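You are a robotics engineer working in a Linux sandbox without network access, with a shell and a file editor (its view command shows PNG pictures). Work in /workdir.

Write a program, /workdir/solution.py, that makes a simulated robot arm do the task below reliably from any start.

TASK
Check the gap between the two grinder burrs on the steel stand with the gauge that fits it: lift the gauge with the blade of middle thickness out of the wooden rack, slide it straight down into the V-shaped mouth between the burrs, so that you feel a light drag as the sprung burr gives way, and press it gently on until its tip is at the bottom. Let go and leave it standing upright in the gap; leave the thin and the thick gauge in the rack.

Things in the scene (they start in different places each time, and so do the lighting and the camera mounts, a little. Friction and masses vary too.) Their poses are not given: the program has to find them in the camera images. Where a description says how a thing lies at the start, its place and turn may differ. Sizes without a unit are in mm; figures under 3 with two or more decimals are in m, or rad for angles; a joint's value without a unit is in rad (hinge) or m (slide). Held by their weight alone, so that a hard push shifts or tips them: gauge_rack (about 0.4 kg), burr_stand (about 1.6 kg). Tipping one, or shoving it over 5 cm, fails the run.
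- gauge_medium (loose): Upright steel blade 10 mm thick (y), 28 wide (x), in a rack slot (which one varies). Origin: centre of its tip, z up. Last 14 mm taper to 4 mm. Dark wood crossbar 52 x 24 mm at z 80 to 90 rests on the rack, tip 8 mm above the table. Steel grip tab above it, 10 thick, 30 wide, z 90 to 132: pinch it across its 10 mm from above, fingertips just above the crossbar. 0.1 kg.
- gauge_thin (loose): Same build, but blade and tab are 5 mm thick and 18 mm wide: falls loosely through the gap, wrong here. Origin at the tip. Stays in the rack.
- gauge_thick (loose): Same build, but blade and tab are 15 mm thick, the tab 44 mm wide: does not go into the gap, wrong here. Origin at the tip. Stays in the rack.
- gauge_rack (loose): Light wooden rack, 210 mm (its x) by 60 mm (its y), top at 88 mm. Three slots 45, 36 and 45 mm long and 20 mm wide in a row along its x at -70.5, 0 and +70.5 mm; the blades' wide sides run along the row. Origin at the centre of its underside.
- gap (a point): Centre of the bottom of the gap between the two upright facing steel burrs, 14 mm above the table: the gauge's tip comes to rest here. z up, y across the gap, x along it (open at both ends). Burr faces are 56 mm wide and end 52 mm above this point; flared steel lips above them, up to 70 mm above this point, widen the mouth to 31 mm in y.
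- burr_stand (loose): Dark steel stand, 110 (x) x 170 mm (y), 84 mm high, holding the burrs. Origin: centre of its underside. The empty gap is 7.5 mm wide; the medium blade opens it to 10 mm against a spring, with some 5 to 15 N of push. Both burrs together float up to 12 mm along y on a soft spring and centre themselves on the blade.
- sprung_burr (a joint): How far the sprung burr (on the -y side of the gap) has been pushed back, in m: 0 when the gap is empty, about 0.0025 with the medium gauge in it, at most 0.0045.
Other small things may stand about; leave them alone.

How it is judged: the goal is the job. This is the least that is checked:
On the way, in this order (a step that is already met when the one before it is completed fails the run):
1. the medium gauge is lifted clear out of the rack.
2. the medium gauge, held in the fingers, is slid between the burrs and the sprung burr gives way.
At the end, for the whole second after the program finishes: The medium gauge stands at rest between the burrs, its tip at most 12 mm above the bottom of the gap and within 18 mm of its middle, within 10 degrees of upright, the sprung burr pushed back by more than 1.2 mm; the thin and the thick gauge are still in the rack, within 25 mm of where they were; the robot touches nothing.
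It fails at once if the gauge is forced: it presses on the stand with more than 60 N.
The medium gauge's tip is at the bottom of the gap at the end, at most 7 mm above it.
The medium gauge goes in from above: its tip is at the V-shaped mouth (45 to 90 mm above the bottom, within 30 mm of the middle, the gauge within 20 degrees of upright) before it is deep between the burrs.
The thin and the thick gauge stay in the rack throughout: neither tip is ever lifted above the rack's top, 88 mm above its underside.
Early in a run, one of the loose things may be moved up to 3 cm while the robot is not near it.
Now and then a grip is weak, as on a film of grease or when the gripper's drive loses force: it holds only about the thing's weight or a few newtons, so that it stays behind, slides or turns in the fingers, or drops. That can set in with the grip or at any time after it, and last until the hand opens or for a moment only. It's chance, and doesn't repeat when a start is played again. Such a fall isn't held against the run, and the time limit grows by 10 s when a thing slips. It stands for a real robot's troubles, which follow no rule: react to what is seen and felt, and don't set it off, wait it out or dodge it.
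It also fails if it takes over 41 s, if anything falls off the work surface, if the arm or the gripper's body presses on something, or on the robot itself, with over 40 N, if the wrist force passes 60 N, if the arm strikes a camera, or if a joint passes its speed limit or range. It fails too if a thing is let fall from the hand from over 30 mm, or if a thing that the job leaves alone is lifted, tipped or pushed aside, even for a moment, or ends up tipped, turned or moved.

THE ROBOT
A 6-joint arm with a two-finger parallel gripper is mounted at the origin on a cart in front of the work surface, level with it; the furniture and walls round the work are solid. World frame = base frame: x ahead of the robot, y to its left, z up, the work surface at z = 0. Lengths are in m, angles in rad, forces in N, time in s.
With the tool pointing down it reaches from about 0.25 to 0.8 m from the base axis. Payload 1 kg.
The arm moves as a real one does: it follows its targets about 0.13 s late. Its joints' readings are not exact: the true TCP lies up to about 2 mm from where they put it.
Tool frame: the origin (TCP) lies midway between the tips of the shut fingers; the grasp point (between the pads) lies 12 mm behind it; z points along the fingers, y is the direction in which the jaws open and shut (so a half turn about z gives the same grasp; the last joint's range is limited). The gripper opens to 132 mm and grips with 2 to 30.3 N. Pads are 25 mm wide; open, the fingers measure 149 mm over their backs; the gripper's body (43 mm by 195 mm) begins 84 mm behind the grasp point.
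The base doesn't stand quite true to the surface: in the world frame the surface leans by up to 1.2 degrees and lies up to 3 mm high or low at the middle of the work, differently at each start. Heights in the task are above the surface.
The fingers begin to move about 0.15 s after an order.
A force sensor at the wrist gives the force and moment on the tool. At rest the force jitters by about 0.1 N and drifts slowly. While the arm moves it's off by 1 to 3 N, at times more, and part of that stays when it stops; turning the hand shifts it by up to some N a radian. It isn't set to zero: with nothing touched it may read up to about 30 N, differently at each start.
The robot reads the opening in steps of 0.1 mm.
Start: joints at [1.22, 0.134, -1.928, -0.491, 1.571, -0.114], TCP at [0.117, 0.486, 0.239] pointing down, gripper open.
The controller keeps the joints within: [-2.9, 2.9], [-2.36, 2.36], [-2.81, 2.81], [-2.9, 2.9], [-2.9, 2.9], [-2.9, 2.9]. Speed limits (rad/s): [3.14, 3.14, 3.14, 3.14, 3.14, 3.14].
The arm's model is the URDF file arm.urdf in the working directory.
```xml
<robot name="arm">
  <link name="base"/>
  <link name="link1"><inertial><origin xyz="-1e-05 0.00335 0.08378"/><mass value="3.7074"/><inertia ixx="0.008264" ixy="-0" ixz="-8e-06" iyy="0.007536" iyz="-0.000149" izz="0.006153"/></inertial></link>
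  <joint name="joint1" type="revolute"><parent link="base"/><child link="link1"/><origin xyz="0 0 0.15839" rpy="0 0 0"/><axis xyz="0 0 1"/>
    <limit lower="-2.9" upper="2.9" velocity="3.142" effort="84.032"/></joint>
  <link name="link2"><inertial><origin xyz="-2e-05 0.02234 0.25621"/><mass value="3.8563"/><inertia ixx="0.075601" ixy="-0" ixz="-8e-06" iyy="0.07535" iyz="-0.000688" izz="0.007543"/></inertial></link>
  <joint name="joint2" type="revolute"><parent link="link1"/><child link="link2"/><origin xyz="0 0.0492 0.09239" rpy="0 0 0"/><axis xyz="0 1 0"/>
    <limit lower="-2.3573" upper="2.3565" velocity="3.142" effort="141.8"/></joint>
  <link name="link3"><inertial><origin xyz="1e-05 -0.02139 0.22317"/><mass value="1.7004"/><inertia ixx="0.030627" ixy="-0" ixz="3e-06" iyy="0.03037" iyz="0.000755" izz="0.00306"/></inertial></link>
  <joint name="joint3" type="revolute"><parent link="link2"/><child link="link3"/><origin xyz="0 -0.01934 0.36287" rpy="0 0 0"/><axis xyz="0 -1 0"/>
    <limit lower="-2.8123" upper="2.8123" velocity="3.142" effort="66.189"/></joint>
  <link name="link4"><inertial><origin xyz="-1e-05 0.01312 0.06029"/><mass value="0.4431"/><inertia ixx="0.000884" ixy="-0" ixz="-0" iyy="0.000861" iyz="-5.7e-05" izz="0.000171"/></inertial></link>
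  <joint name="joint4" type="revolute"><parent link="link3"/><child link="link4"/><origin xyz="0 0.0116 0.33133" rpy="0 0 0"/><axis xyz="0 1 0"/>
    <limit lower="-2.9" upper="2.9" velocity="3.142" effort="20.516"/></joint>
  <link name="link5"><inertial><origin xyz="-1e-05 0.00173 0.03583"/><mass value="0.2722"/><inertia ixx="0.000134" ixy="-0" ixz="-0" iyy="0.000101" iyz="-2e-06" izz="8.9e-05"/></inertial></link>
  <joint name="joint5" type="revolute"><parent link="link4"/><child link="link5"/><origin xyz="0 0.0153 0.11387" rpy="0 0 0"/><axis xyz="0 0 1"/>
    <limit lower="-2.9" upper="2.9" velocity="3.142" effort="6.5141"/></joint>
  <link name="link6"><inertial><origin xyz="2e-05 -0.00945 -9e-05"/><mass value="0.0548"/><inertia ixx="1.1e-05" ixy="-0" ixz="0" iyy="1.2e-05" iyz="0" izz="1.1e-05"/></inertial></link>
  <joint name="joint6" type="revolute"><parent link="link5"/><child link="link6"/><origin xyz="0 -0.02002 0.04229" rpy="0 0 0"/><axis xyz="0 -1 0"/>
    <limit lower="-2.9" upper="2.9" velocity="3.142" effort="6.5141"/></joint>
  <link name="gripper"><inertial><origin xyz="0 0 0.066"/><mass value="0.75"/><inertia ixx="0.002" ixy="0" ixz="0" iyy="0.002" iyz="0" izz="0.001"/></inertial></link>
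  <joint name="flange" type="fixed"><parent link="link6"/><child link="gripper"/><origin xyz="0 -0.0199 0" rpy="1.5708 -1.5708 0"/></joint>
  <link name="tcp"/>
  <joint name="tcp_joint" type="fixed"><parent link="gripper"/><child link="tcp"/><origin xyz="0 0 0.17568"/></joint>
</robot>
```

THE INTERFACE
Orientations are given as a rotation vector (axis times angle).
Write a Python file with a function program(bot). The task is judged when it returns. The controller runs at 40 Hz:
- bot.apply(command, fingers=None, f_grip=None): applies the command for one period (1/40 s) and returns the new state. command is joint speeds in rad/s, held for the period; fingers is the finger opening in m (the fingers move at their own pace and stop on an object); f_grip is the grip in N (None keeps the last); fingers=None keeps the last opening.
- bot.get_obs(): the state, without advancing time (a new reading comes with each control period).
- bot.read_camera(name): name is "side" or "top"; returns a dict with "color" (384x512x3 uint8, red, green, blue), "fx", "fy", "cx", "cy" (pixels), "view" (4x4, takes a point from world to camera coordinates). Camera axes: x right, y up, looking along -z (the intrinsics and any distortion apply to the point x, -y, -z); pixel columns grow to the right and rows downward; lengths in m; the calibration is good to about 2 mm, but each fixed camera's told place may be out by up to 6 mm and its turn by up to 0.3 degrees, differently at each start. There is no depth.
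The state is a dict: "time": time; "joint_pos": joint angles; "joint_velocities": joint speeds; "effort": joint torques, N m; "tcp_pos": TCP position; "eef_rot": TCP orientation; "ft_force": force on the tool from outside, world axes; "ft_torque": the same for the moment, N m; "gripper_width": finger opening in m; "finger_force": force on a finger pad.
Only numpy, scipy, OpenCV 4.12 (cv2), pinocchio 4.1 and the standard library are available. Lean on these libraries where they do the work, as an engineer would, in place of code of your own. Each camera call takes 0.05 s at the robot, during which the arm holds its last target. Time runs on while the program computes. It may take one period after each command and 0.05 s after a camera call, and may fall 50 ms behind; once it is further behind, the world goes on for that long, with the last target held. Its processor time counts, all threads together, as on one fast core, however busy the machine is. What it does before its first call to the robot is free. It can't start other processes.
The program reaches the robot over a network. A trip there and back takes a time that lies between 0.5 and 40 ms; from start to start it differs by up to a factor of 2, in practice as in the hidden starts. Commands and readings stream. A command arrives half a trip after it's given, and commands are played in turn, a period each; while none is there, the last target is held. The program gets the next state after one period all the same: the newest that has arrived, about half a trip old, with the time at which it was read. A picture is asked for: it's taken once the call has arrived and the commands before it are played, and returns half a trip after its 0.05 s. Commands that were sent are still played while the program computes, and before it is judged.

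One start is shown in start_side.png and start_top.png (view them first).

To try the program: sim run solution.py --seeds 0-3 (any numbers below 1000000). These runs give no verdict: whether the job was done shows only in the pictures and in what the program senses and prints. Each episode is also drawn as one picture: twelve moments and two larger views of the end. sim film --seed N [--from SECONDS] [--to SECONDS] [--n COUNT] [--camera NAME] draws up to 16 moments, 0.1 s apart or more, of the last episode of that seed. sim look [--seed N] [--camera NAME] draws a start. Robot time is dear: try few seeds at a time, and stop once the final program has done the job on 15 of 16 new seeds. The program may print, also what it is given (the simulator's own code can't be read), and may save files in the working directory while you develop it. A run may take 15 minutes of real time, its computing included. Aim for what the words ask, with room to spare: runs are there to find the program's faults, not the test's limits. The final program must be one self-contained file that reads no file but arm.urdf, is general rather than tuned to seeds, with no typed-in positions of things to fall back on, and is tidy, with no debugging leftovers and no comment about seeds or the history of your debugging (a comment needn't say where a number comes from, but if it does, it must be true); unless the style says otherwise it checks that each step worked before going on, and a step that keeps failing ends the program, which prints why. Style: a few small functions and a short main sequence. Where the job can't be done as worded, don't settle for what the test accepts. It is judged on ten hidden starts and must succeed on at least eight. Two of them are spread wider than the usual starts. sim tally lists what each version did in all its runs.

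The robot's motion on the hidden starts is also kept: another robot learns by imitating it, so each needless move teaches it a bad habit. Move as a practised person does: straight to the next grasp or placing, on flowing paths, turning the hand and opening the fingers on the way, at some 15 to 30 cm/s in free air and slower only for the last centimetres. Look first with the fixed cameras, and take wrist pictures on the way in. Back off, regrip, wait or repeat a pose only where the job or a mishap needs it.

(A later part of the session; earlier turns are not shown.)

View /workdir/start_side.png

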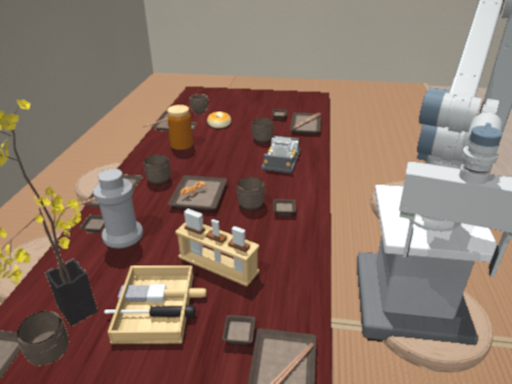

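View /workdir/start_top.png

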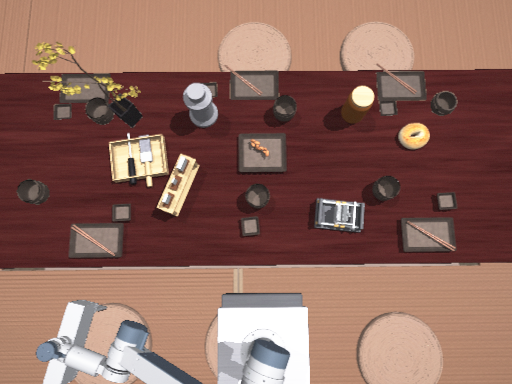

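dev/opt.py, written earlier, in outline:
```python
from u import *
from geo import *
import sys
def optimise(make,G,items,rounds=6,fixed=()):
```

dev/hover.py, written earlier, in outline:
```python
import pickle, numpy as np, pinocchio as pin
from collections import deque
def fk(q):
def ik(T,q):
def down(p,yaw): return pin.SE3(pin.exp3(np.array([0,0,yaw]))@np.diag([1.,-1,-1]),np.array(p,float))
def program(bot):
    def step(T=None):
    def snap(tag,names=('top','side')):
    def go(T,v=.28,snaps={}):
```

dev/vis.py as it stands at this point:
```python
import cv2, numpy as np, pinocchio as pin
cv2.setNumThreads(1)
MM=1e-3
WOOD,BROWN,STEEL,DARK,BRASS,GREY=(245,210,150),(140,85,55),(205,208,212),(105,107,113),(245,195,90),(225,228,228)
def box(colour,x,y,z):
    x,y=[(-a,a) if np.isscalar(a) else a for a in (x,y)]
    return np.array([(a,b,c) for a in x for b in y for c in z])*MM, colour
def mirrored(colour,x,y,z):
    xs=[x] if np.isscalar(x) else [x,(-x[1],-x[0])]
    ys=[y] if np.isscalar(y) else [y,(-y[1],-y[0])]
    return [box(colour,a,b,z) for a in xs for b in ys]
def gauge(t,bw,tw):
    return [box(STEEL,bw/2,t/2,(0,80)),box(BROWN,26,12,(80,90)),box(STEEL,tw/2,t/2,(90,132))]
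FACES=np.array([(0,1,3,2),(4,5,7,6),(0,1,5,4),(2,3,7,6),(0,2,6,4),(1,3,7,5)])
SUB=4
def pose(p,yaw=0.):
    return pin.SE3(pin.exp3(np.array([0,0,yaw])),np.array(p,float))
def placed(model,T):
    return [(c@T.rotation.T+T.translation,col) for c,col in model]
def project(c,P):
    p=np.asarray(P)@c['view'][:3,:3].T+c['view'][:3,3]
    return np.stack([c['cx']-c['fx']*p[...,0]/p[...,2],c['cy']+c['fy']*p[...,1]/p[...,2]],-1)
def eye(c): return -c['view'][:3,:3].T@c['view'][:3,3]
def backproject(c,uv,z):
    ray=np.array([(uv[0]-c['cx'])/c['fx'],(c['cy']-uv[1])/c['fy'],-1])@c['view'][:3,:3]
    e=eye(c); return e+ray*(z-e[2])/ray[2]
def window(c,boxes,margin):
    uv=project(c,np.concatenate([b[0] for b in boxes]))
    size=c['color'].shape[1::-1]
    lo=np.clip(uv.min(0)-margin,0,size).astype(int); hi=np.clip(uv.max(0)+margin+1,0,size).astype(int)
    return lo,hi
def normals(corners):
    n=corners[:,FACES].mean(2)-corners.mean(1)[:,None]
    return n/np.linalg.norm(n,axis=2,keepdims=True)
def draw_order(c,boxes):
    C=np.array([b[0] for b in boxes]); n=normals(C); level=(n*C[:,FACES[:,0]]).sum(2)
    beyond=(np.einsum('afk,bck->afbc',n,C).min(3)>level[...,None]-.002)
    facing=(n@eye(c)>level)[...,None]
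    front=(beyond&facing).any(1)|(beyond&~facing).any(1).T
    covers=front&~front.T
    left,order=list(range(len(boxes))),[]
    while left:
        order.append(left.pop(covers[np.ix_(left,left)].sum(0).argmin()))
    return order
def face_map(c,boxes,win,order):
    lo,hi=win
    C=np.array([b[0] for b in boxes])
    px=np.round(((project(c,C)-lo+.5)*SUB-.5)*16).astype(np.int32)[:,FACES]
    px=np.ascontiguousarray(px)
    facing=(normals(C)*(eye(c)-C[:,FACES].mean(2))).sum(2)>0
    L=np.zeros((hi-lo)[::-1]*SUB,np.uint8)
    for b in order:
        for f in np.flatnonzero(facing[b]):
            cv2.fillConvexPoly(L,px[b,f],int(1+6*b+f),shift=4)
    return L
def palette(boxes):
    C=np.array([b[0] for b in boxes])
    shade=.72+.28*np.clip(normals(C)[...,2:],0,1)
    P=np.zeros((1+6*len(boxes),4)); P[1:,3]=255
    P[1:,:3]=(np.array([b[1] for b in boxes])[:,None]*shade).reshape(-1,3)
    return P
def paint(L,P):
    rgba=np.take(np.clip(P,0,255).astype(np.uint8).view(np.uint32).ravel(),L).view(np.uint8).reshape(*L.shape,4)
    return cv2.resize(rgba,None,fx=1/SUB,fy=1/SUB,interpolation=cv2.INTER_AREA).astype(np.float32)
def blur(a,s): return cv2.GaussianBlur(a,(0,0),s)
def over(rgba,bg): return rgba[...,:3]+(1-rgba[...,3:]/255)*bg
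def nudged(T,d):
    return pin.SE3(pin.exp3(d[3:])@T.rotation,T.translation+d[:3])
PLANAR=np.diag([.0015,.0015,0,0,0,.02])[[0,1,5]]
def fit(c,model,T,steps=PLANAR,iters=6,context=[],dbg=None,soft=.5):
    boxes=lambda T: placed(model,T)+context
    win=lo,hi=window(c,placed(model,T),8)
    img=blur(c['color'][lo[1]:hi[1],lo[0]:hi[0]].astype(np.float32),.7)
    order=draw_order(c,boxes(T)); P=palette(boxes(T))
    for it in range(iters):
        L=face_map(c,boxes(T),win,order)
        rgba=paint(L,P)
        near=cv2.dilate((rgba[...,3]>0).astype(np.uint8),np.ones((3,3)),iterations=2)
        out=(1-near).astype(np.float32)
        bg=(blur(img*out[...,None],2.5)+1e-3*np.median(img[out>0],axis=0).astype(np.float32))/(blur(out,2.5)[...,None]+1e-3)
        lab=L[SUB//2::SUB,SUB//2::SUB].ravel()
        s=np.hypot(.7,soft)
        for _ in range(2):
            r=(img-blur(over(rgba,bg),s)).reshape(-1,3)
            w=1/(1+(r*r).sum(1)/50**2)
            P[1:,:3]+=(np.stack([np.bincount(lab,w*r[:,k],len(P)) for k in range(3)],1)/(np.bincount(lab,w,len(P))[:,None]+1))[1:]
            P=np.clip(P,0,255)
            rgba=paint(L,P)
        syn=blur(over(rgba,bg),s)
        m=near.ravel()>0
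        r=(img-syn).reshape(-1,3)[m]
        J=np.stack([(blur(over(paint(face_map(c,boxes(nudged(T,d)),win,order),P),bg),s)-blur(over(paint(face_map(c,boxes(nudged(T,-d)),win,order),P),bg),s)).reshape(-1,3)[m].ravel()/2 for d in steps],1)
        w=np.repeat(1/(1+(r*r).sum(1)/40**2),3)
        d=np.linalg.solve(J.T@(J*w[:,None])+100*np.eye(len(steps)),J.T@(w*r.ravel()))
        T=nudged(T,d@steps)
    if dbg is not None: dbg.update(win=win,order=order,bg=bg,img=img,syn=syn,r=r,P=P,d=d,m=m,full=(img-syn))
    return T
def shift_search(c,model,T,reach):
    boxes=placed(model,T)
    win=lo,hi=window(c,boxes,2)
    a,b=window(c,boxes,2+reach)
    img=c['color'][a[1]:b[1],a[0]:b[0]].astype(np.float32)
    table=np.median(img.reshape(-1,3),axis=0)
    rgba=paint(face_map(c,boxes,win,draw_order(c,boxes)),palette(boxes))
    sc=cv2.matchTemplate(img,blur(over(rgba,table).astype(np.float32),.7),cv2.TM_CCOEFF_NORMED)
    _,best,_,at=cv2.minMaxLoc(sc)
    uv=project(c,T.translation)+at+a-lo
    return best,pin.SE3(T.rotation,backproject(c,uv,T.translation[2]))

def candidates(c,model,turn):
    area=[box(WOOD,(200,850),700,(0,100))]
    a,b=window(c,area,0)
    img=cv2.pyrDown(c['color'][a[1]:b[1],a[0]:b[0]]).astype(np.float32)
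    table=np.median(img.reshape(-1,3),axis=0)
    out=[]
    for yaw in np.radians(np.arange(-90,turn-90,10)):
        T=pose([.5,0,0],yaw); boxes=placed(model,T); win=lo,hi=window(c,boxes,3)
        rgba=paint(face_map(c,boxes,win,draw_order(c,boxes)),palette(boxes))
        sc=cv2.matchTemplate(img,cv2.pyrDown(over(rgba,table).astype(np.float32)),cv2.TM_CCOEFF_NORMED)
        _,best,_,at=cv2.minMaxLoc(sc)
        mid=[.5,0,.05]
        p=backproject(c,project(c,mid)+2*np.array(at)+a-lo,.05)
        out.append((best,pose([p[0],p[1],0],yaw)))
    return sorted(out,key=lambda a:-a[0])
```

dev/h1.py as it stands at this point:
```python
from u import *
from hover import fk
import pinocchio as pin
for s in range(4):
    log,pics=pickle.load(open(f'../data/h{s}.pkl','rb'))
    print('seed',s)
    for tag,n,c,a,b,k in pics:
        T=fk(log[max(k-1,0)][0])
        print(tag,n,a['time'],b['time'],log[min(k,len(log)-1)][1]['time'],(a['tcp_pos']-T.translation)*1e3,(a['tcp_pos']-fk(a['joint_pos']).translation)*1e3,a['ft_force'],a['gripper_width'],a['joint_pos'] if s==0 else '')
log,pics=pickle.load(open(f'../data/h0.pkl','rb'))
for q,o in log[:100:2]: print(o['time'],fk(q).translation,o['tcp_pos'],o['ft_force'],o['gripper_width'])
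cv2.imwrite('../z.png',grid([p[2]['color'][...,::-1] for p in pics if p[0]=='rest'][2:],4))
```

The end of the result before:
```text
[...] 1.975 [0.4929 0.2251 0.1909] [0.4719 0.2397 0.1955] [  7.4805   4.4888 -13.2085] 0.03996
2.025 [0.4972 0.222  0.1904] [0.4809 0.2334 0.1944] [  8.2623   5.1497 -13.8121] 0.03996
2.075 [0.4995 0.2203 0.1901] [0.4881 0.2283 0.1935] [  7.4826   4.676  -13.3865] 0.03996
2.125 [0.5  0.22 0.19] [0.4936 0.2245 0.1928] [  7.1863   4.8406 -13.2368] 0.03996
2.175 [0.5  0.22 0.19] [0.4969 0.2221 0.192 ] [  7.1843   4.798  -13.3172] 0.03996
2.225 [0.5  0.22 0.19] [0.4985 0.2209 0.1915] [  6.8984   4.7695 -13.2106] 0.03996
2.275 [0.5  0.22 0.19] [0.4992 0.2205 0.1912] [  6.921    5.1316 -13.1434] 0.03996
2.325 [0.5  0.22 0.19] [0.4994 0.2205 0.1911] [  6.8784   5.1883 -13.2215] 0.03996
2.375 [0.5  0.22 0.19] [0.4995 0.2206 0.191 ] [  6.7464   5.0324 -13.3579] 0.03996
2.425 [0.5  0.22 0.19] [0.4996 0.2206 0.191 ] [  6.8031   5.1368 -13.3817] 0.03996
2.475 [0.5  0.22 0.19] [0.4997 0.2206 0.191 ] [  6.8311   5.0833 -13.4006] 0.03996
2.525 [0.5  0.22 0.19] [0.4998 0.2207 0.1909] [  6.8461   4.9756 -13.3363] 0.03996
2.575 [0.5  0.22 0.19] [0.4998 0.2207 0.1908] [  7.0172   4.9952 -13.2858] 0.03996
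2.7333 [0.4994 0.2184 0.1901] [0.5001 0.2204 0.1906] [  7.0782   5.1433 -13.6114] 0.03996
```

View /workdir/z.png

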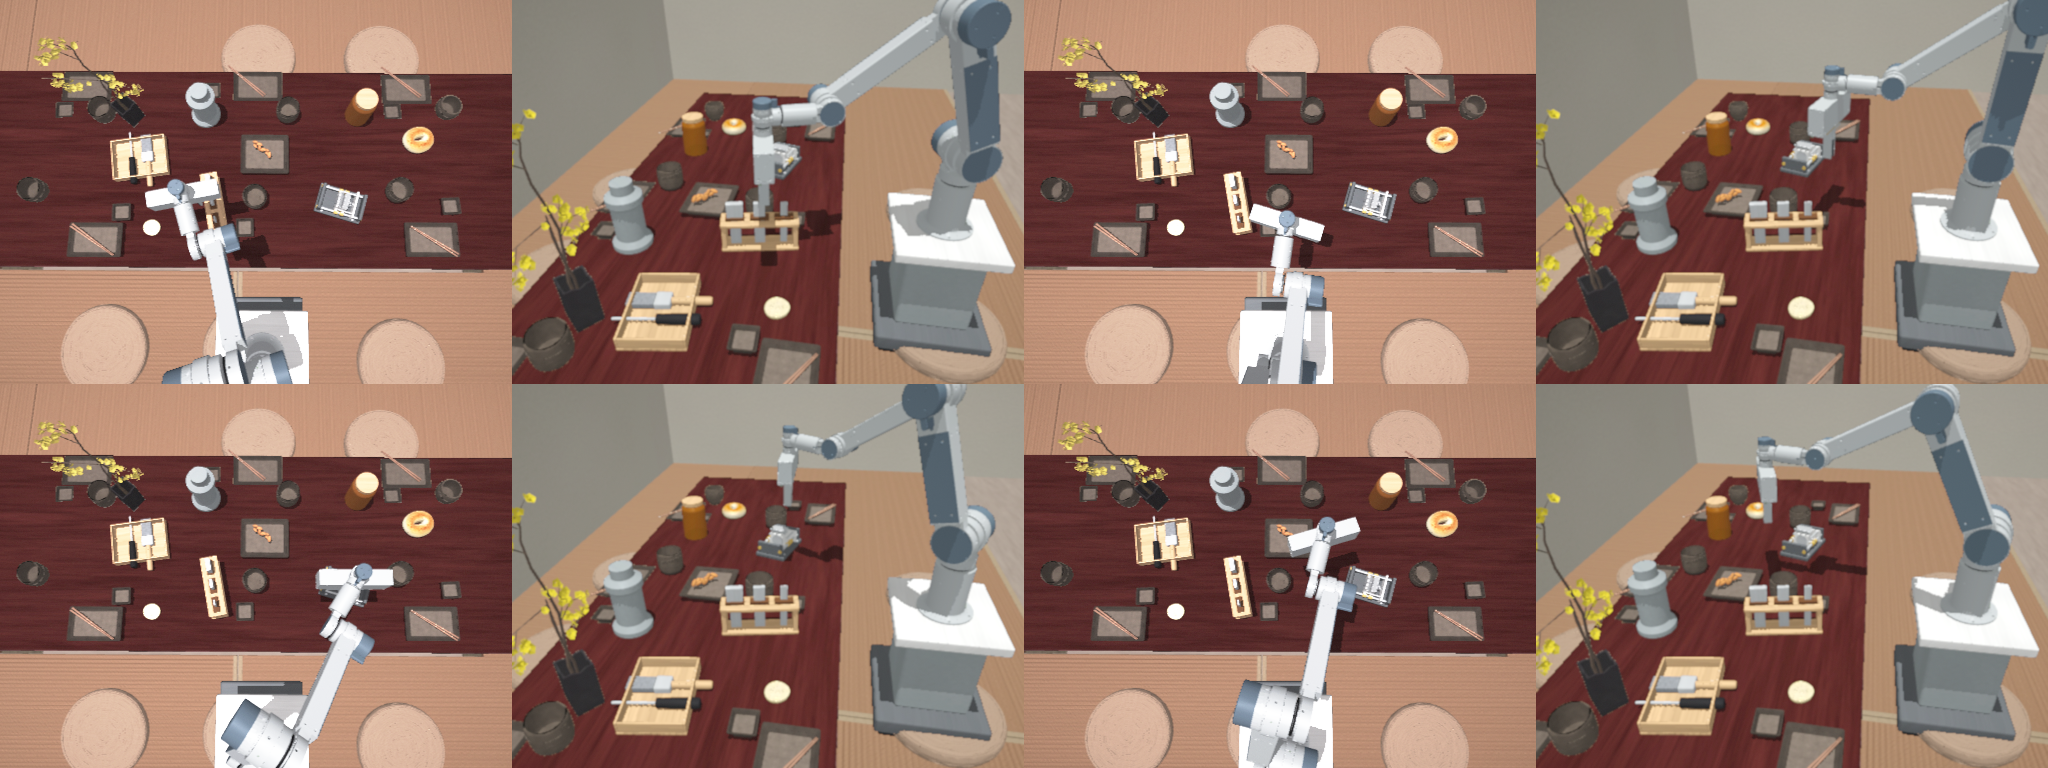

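```bash
cd /workdir/dev; python - <<'E'
s=open('vis.py').read()
s=s.replace("    order=draw_order(c,boxes(T)); P=palette(boxes(T))","    order=draw_order(c,boxes(T)); P=palette(boxes(T)); clear=c['clear'][lo[1]:hi[1],lo[0]:hi[0]] if 'clear' in c else np.ones(img.shape[:2],np.uint8)")
s=s.replace("out=(1-near).astype(np.float32)","out=((1-near)*clear).astype(np.float32)")
s=s.replace("w=1/(1+(r*r).sum(1)/50**2)","w=clear.ravel()/(1+(r*r).sum(1)/50**2)")
s=s.replace("m=near.ravel()>0","m=(near*clear).ravel()>0")
open('vis.py','w').write(s)
E
cat > hand.py <<'E'
from opt import *
import hover
from hover import fk
def clear(c,q):
    fk(q); D=hover.D; m=np.ones(c['color'].shape[:2],np.uint8)
    T=D.oMf[hover.TCP]
    pts=[D.oMi[3].translation,D.oMi[4].translation,D.oMi[5].translation,D.oMi[6].translation,T.act(np.array([0,0,-.24])),T.act(np.array([0,0,-.17]))]
    for a,b,r in zip(pts,pts[1:],(.055,.04,.03,.027,.027)):
        uv=project(c,[a,b]).round().astype(int)
        cv2.line(m,uv[0],uv[1],0,int(2*r*c['fx']/np.linalg.norm(b-eye(c))))
    return m
HG=dict(hx=21,hy=97,top=168,bot=99,fx=11,ft=7,tip=0)
def hand(p,w):
    g=NS(**p); w=w*500
    return [box(GREY,g.hx,g.hy,(-g.top,-g.bot))]+mirrored((170,172,172),g.fx,(w,w+g.ft),(-g.bot,g.tip))
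def tcp(o): return pin.SE3(pin.exp3(o['eef_rot']),o['tcp_pos'])
if __name__=='__main__':
    items=[];meta=[]
    for s in range(16):
        d=load(s)
        for n in ('top','side'): meta.append((s,n,d['obs'],'start')); items.append(d[n])
    for s in range(4):
        for tag,n,c,a,b,k in pickle.load(open(f'../data/h{s}.pkl','rb'))[1][2:]:
            if tag=='rest': meta.append((s,n,a,'hover')); items.append(c)
    for i,(s,n,o,_) in enumerate(meta):
        c=items[i]; c['clear']=clear(c,o['joint_pos'])
        T=fit(c,hand(HG,o['gripper_width']),tcp(o),iters=10,soft=1.5)
        items[i]=[c,T,o['gripper_width'],.3 if n=='top' else .7]
    G=optimise(hand,HG,items,6,fixed=('tip',))
    show(hand,G,items[:4]+items[32:36],'../z.png')
    for (s,n,o,tag),(c,T,_,_) in sorted(zip(meta,items),key=lambda a:a[0][:2]):
        ref=np.array([0,0,-.14])
        print(s,n,tag,o['tcp_pos'],(project(c,T.act(ref))-project(c,tcp(o).act(ref))).round(2),np.degrees(pin.log3(T.rotation@tcp(o).rotation.T))[2].round(1))
E
OMP_NUM_THREADS=1 python hand.py
```

View /workdir/z.png

```text
0.1728 {'hx': 21.4, 'hy': 97.3, 'top': 169.9, 'bot': 98.9, 'fx': 11.4, 'ft': 7.2, 'tip': 0}
0.1406 {'hx': 21.5, 'hy': 97.5, 'top': 171.5, 'bot': 99.4, 'fx': 11.5, 'ft': 7.2, 'tip': 0}
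0.131 {'hx': 21.5, 'hy': 97.6, 'top': 172.6, 'bot': 100.4, 'fx': 11.7, 'ft': 7.3, 'tip': 0}
0.1269 {'hx': 21.5, 'hy': 97.6, 'top': 173.6, 'bot': 101.4, 'fx': 11.8, 'ft': 7.5, 'tip': 0}
0.1244 {'hx': 21.5, 'hy': 97.7, 'top': 174.3, 'bot': 102.3, 'fx': 11.9, 'ft': 7.7, 'tip': 0}
0.1221 {'hx': 21.5, 'hy': 97.7, 'top': 174.9, 'bot': 103.0, 'fx': 12.0, 'ft': 7.8, 'tip': 0}
0 side start [0.1172 0.4858 0.238 ] [0.69 3.19] 1.3
0 side hover [0.4999 0.2207 0.1907] [-0.22  2.81] 0.3
0 side hover [0.4204 0.0003 0.2004] [0.12 2.36] 0.4
0 side hover [ 0.5001 -0.2498  0.2007] [-0.04  2.71] 0.4
0 side hover [ 0.6201 -0.1007  0.2009] [0.27 2.81] -0.2
0 top start [0.1172 0.4858 0.238 ] [-0.7  -2.65] -0.2
0 top hover [0.4998 0.2207 0.1908] [ 0.02 -1.93] -0.3
0 top hover [0.4205 0.0003 0.2004] [ 0.23 -1.57] -0.1
0 top hover [ 0.5    -0.2497  0.2007] [ 0.18 -1.15] -0.2
0 top hover [ 0.62   -0.1009  0.2009] [ 0.51 -1.36] -0.1
1 side start [0.1172 0.4858 0.238 ] [-0.17 -0.42] 0.3
1 side hover [0.4999 0.2207 0.1908] [ 0.33 -0.29] 0.2
1 side hover [0.4204 0.0003 0.2004] [ 0.12 -0.27] -0.2
1 side hover [ 0.5001 -0.2498  0.2006] [0.31 0.07] 0.4
1 side hover [ 0.6201 -0.1007  0.2009] [0.74 0.08] 0.3
1 top start [0.1172 0.4858 0.238 ] [-2.33  1.15] -0.1
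1 top hover [0.4998 0.2207 0.1909] [-1.89  1.25] -0.0
1 top hover [0.4205 0.0003 0.2004] [-1.98  1.29] 0.1
1 top hover [ 0.5    -0.2497  0.2007] [-2.16  1.61] -0.0
1 top hover [ 0.62   -0.1009  0.2009] [-1.95  1.54] 0.0
2 side start [0.1171 0.4855 0.2376] [-3.58  4.19] 0.8
2 side hover [0.5002 0.2208 0.1911] [-2.84  2.69] 0.1
2 side hover [0.4208 0.0003 0.2008] [-2.73  2.58] 0.7
2 side hover [ 0.5004 -0.25    0.2011] [-2.57  2.86] 1.0
2 side hover [ 0.6204 -0.1008  0.2014] [-2.36  2.48] 0.3
2 top start [0.1171 0.4855 0.2376] [-0.98 -1.98] -0.0
2 top hover [0.5001 0.2208 0.1912] [-0.69 -1.81] -0.0
2 top hover [0.4209 0.0002 0.2008] [-0.13 -1.65] -0.0
2 top hover [ 0.5003 -0.2499  0.2012] [ 0.1  -1.54] -0.0
2 top hover [ 0.6203 -0.101   0.2013] [ 0.11 -1.74] -0.0
3 side start [0.1172 0.4858 0.238 ] [ 0.67 -0.59] -0.1
3 side hover [0.4999 0.2207 0.1907] [ 0.27 -1.05] -0.7
3 side hover [0.4204 0.0003 0.2004] [ 0.2  -1.61] -0.7
3 side hover [ 0.5001 -0.2497  0.2007] [ 0.14 -1.37] 0.8
3 side hover [ 0.6201 -0.1007  0.2009] [ 0.47 -1.29] -0.1
3 top start [0.1172 0.4858 0.238 ] [ 1.45 -0.35] 0.0
3 top hover [0.4998 0.2207 0.1908] [ 1.2  -0.34] 0.3
3 top hover [0.4205 0.0003 0.2004] [ 1.75 -0.51] 0.1
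3 top hover [ 0.5    -0.2497  0.2007] [ 1.82 -0.58] 0.1
3 top hover [ 0.62   -0.1009  0.2009] [ 1.5  -0.52] 0.2
4 side start [0.1172 0.4858 0.238 ] [-1.61  0.63] 0.4
4 top start [0.1172 0.4858 0.238 ] [-0.43  0.27] -0.5
5 side start [0.1172 0.4858 0.238 ] [ 0.06 -0.87] 0.5
5 top start [0.1172 0.4858 0.238 ] [ 0.49 -1.14] -0.3
6 side start [0.1172 0.4858 0.238 ] [1.22 1.99] -0.3
6 top start [0.1172 0.4858 0.238 ] [0.71 0.37] 0.2
7 side start [0.1171 0.4855 0.2376] [0.16 0.32] 0.7
7 top start [0.1171 0.4855 0.2376] [0.63 0.28] 0.3
8 side start [0.1171 0.4855 0.2376] [ 1.56 -3.63] -0.4
8 top start [0.1171 0.4855 0.2376] [ 0.2  -0.41] -0.3
9 side start [0.1172 0.4858 0.2381] [-2.06  4.  ] 1.5
9 top start [0.1172 0.4858 0.2381] [-0.77 -3.82] -0.2
10 side start [0.1171 0.4855 0.2376] [0.74 2.36] 0.2
10 top start [0.1171 0.4855 0.2376] [-0.53 -0.69] -0.2
11 side start [0.1171 0.4855 0.2376] [-3.52 -2.33] -0.7
11 top start [0.1171 0.4855 0.2376] [0.16 2.67] -0.0
12 side start [0.1172 0.4858 0.238 ] [ 0.1  -0.08] 0.8
12 top start [0.1172 0.4858 0.238 ] [-1.33 -0.85] -0.2
13 side start [0.1171 0.4855 0.2376] [ 0.78 -2.11] 0.2
13 top start [0.1171 0.4855 0.2376] [-1.1  -1.56] -0.0
14 side start [0.1172 0.4858 0.238 ] [-2.44  0.33] 0.6
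14 top start [0.1172 0.4858 0.238 ] [-2.52  1.27] 0.1
15 side start [0.1171 0.4855 0.2376] [2.26 2.08] 0.6
15 top start [0.1171 0.4855 0.2376] [-1.4 -0. ] -0.2
```

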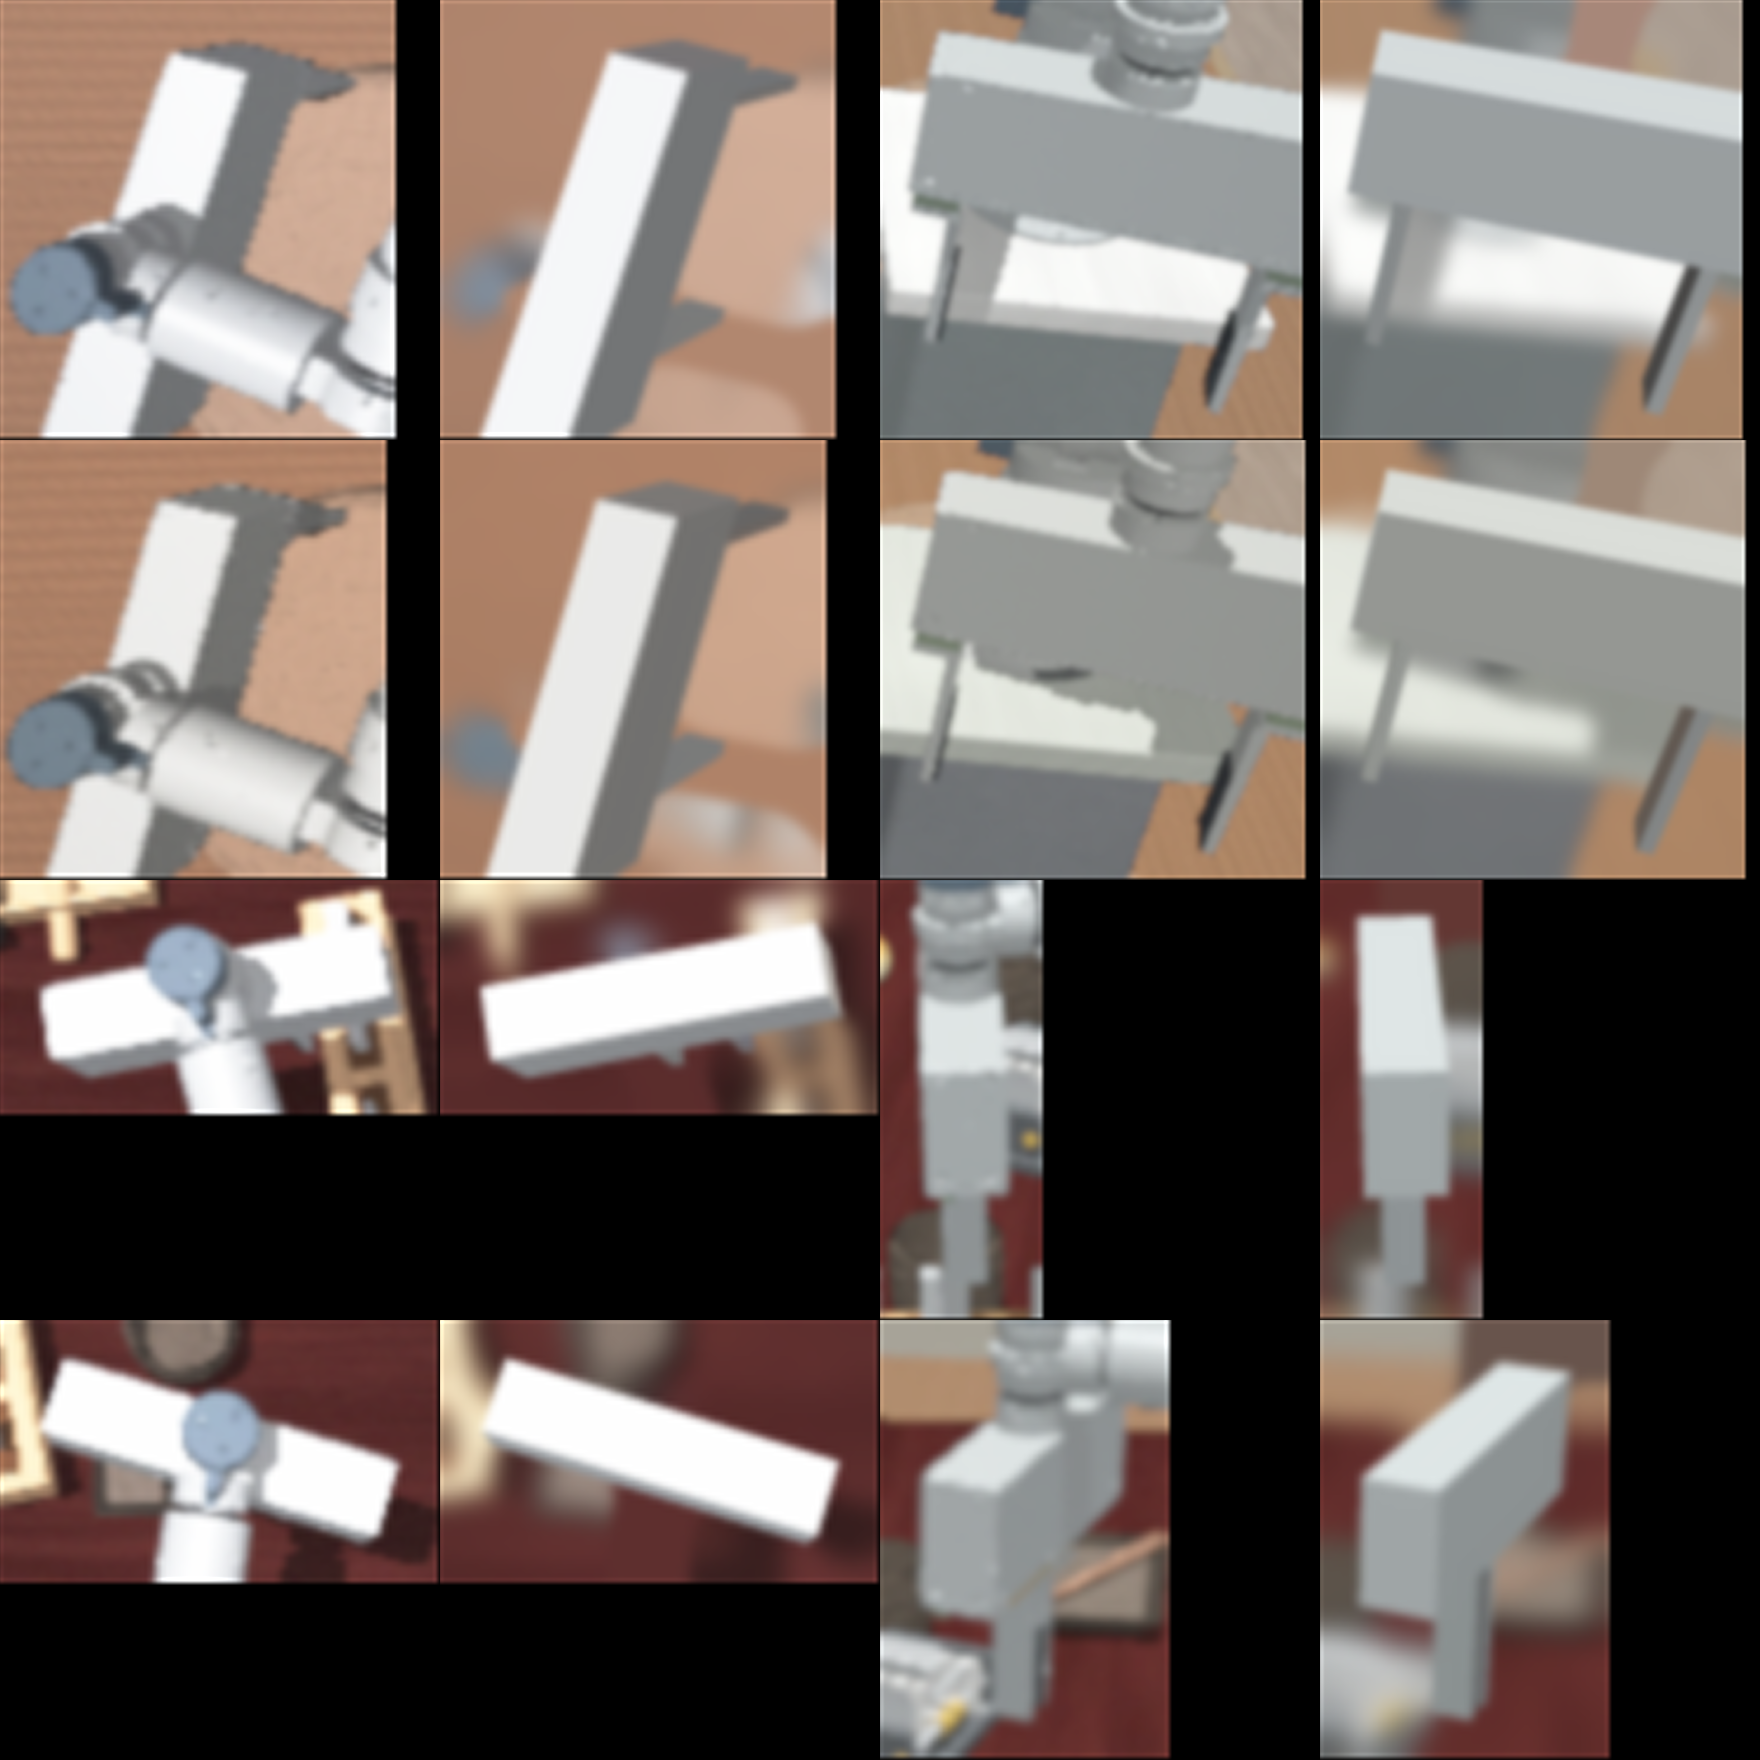

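```bash
cd /workdir/dev; cat > h2.py <<'E'
from hand import *
from scipy.optimize import least_squares
HG=dict(hx=21.5,hy=97.5,top=175.7,bot=103.7,fx=12,ft=8,tip=0)
ref=np.array([0,0,-.14])
for s in range(4):
    P=pickle.load(open(f'../data/h{s}.pkl','rb'))[1]
    for i,(tag,n,c,a,b,k) in enumerate(P):
        if tag!='move': continue
        def meas(c,o,T):
            c['clear']=clear(c,o['joint_pos']); return fit(c,hand(HG,o['gripper_width']),T,iters=14,soft=1).translation
        r=P[i+1]; off=meas(r[2],r[3],tcp(r[3]))-r[3]['tcp_pos']
        p=meas(c,b,tcp(b))-off; d=(b['tcp_pos']-a['tcp_pos'])[:2]
        print(s,a['time'],b['time'],'frac',((p-a['tcp_pos'])[:2]@d/(d@d)).round(2),np.linalg.norm(d).round(4))
E
OMP_NUM_THREADS=1 python h2.py
```

View /workdir/pics/film_22_2.png

```text
0 1.425 1.475 frac -0.04 0.0137
0 3.2583 3.3083 frac 0.0 0.0135
0 4.9833 5.0333 frac 0.0 0.0135
1 1.425 1.475 frac 0.07 0.0137
1 3.2583 3.3083 frac 0.1 0.0135
1 4.9833 5.0333 frac 0.06 0.0135
2 1.425 1.475 frac -0.06 0.0136
2 3.2583 3.3083 frac -0.06 0.0135
2 4.9833 5.0333 frac -0.16 0.0136
3 1.425 1.475 frac 0.02 0.0137
3 3.2583 3.3083 frac -0.02 0.0135
3 4.9833 5.0333 frac -0.09 0.0135
```

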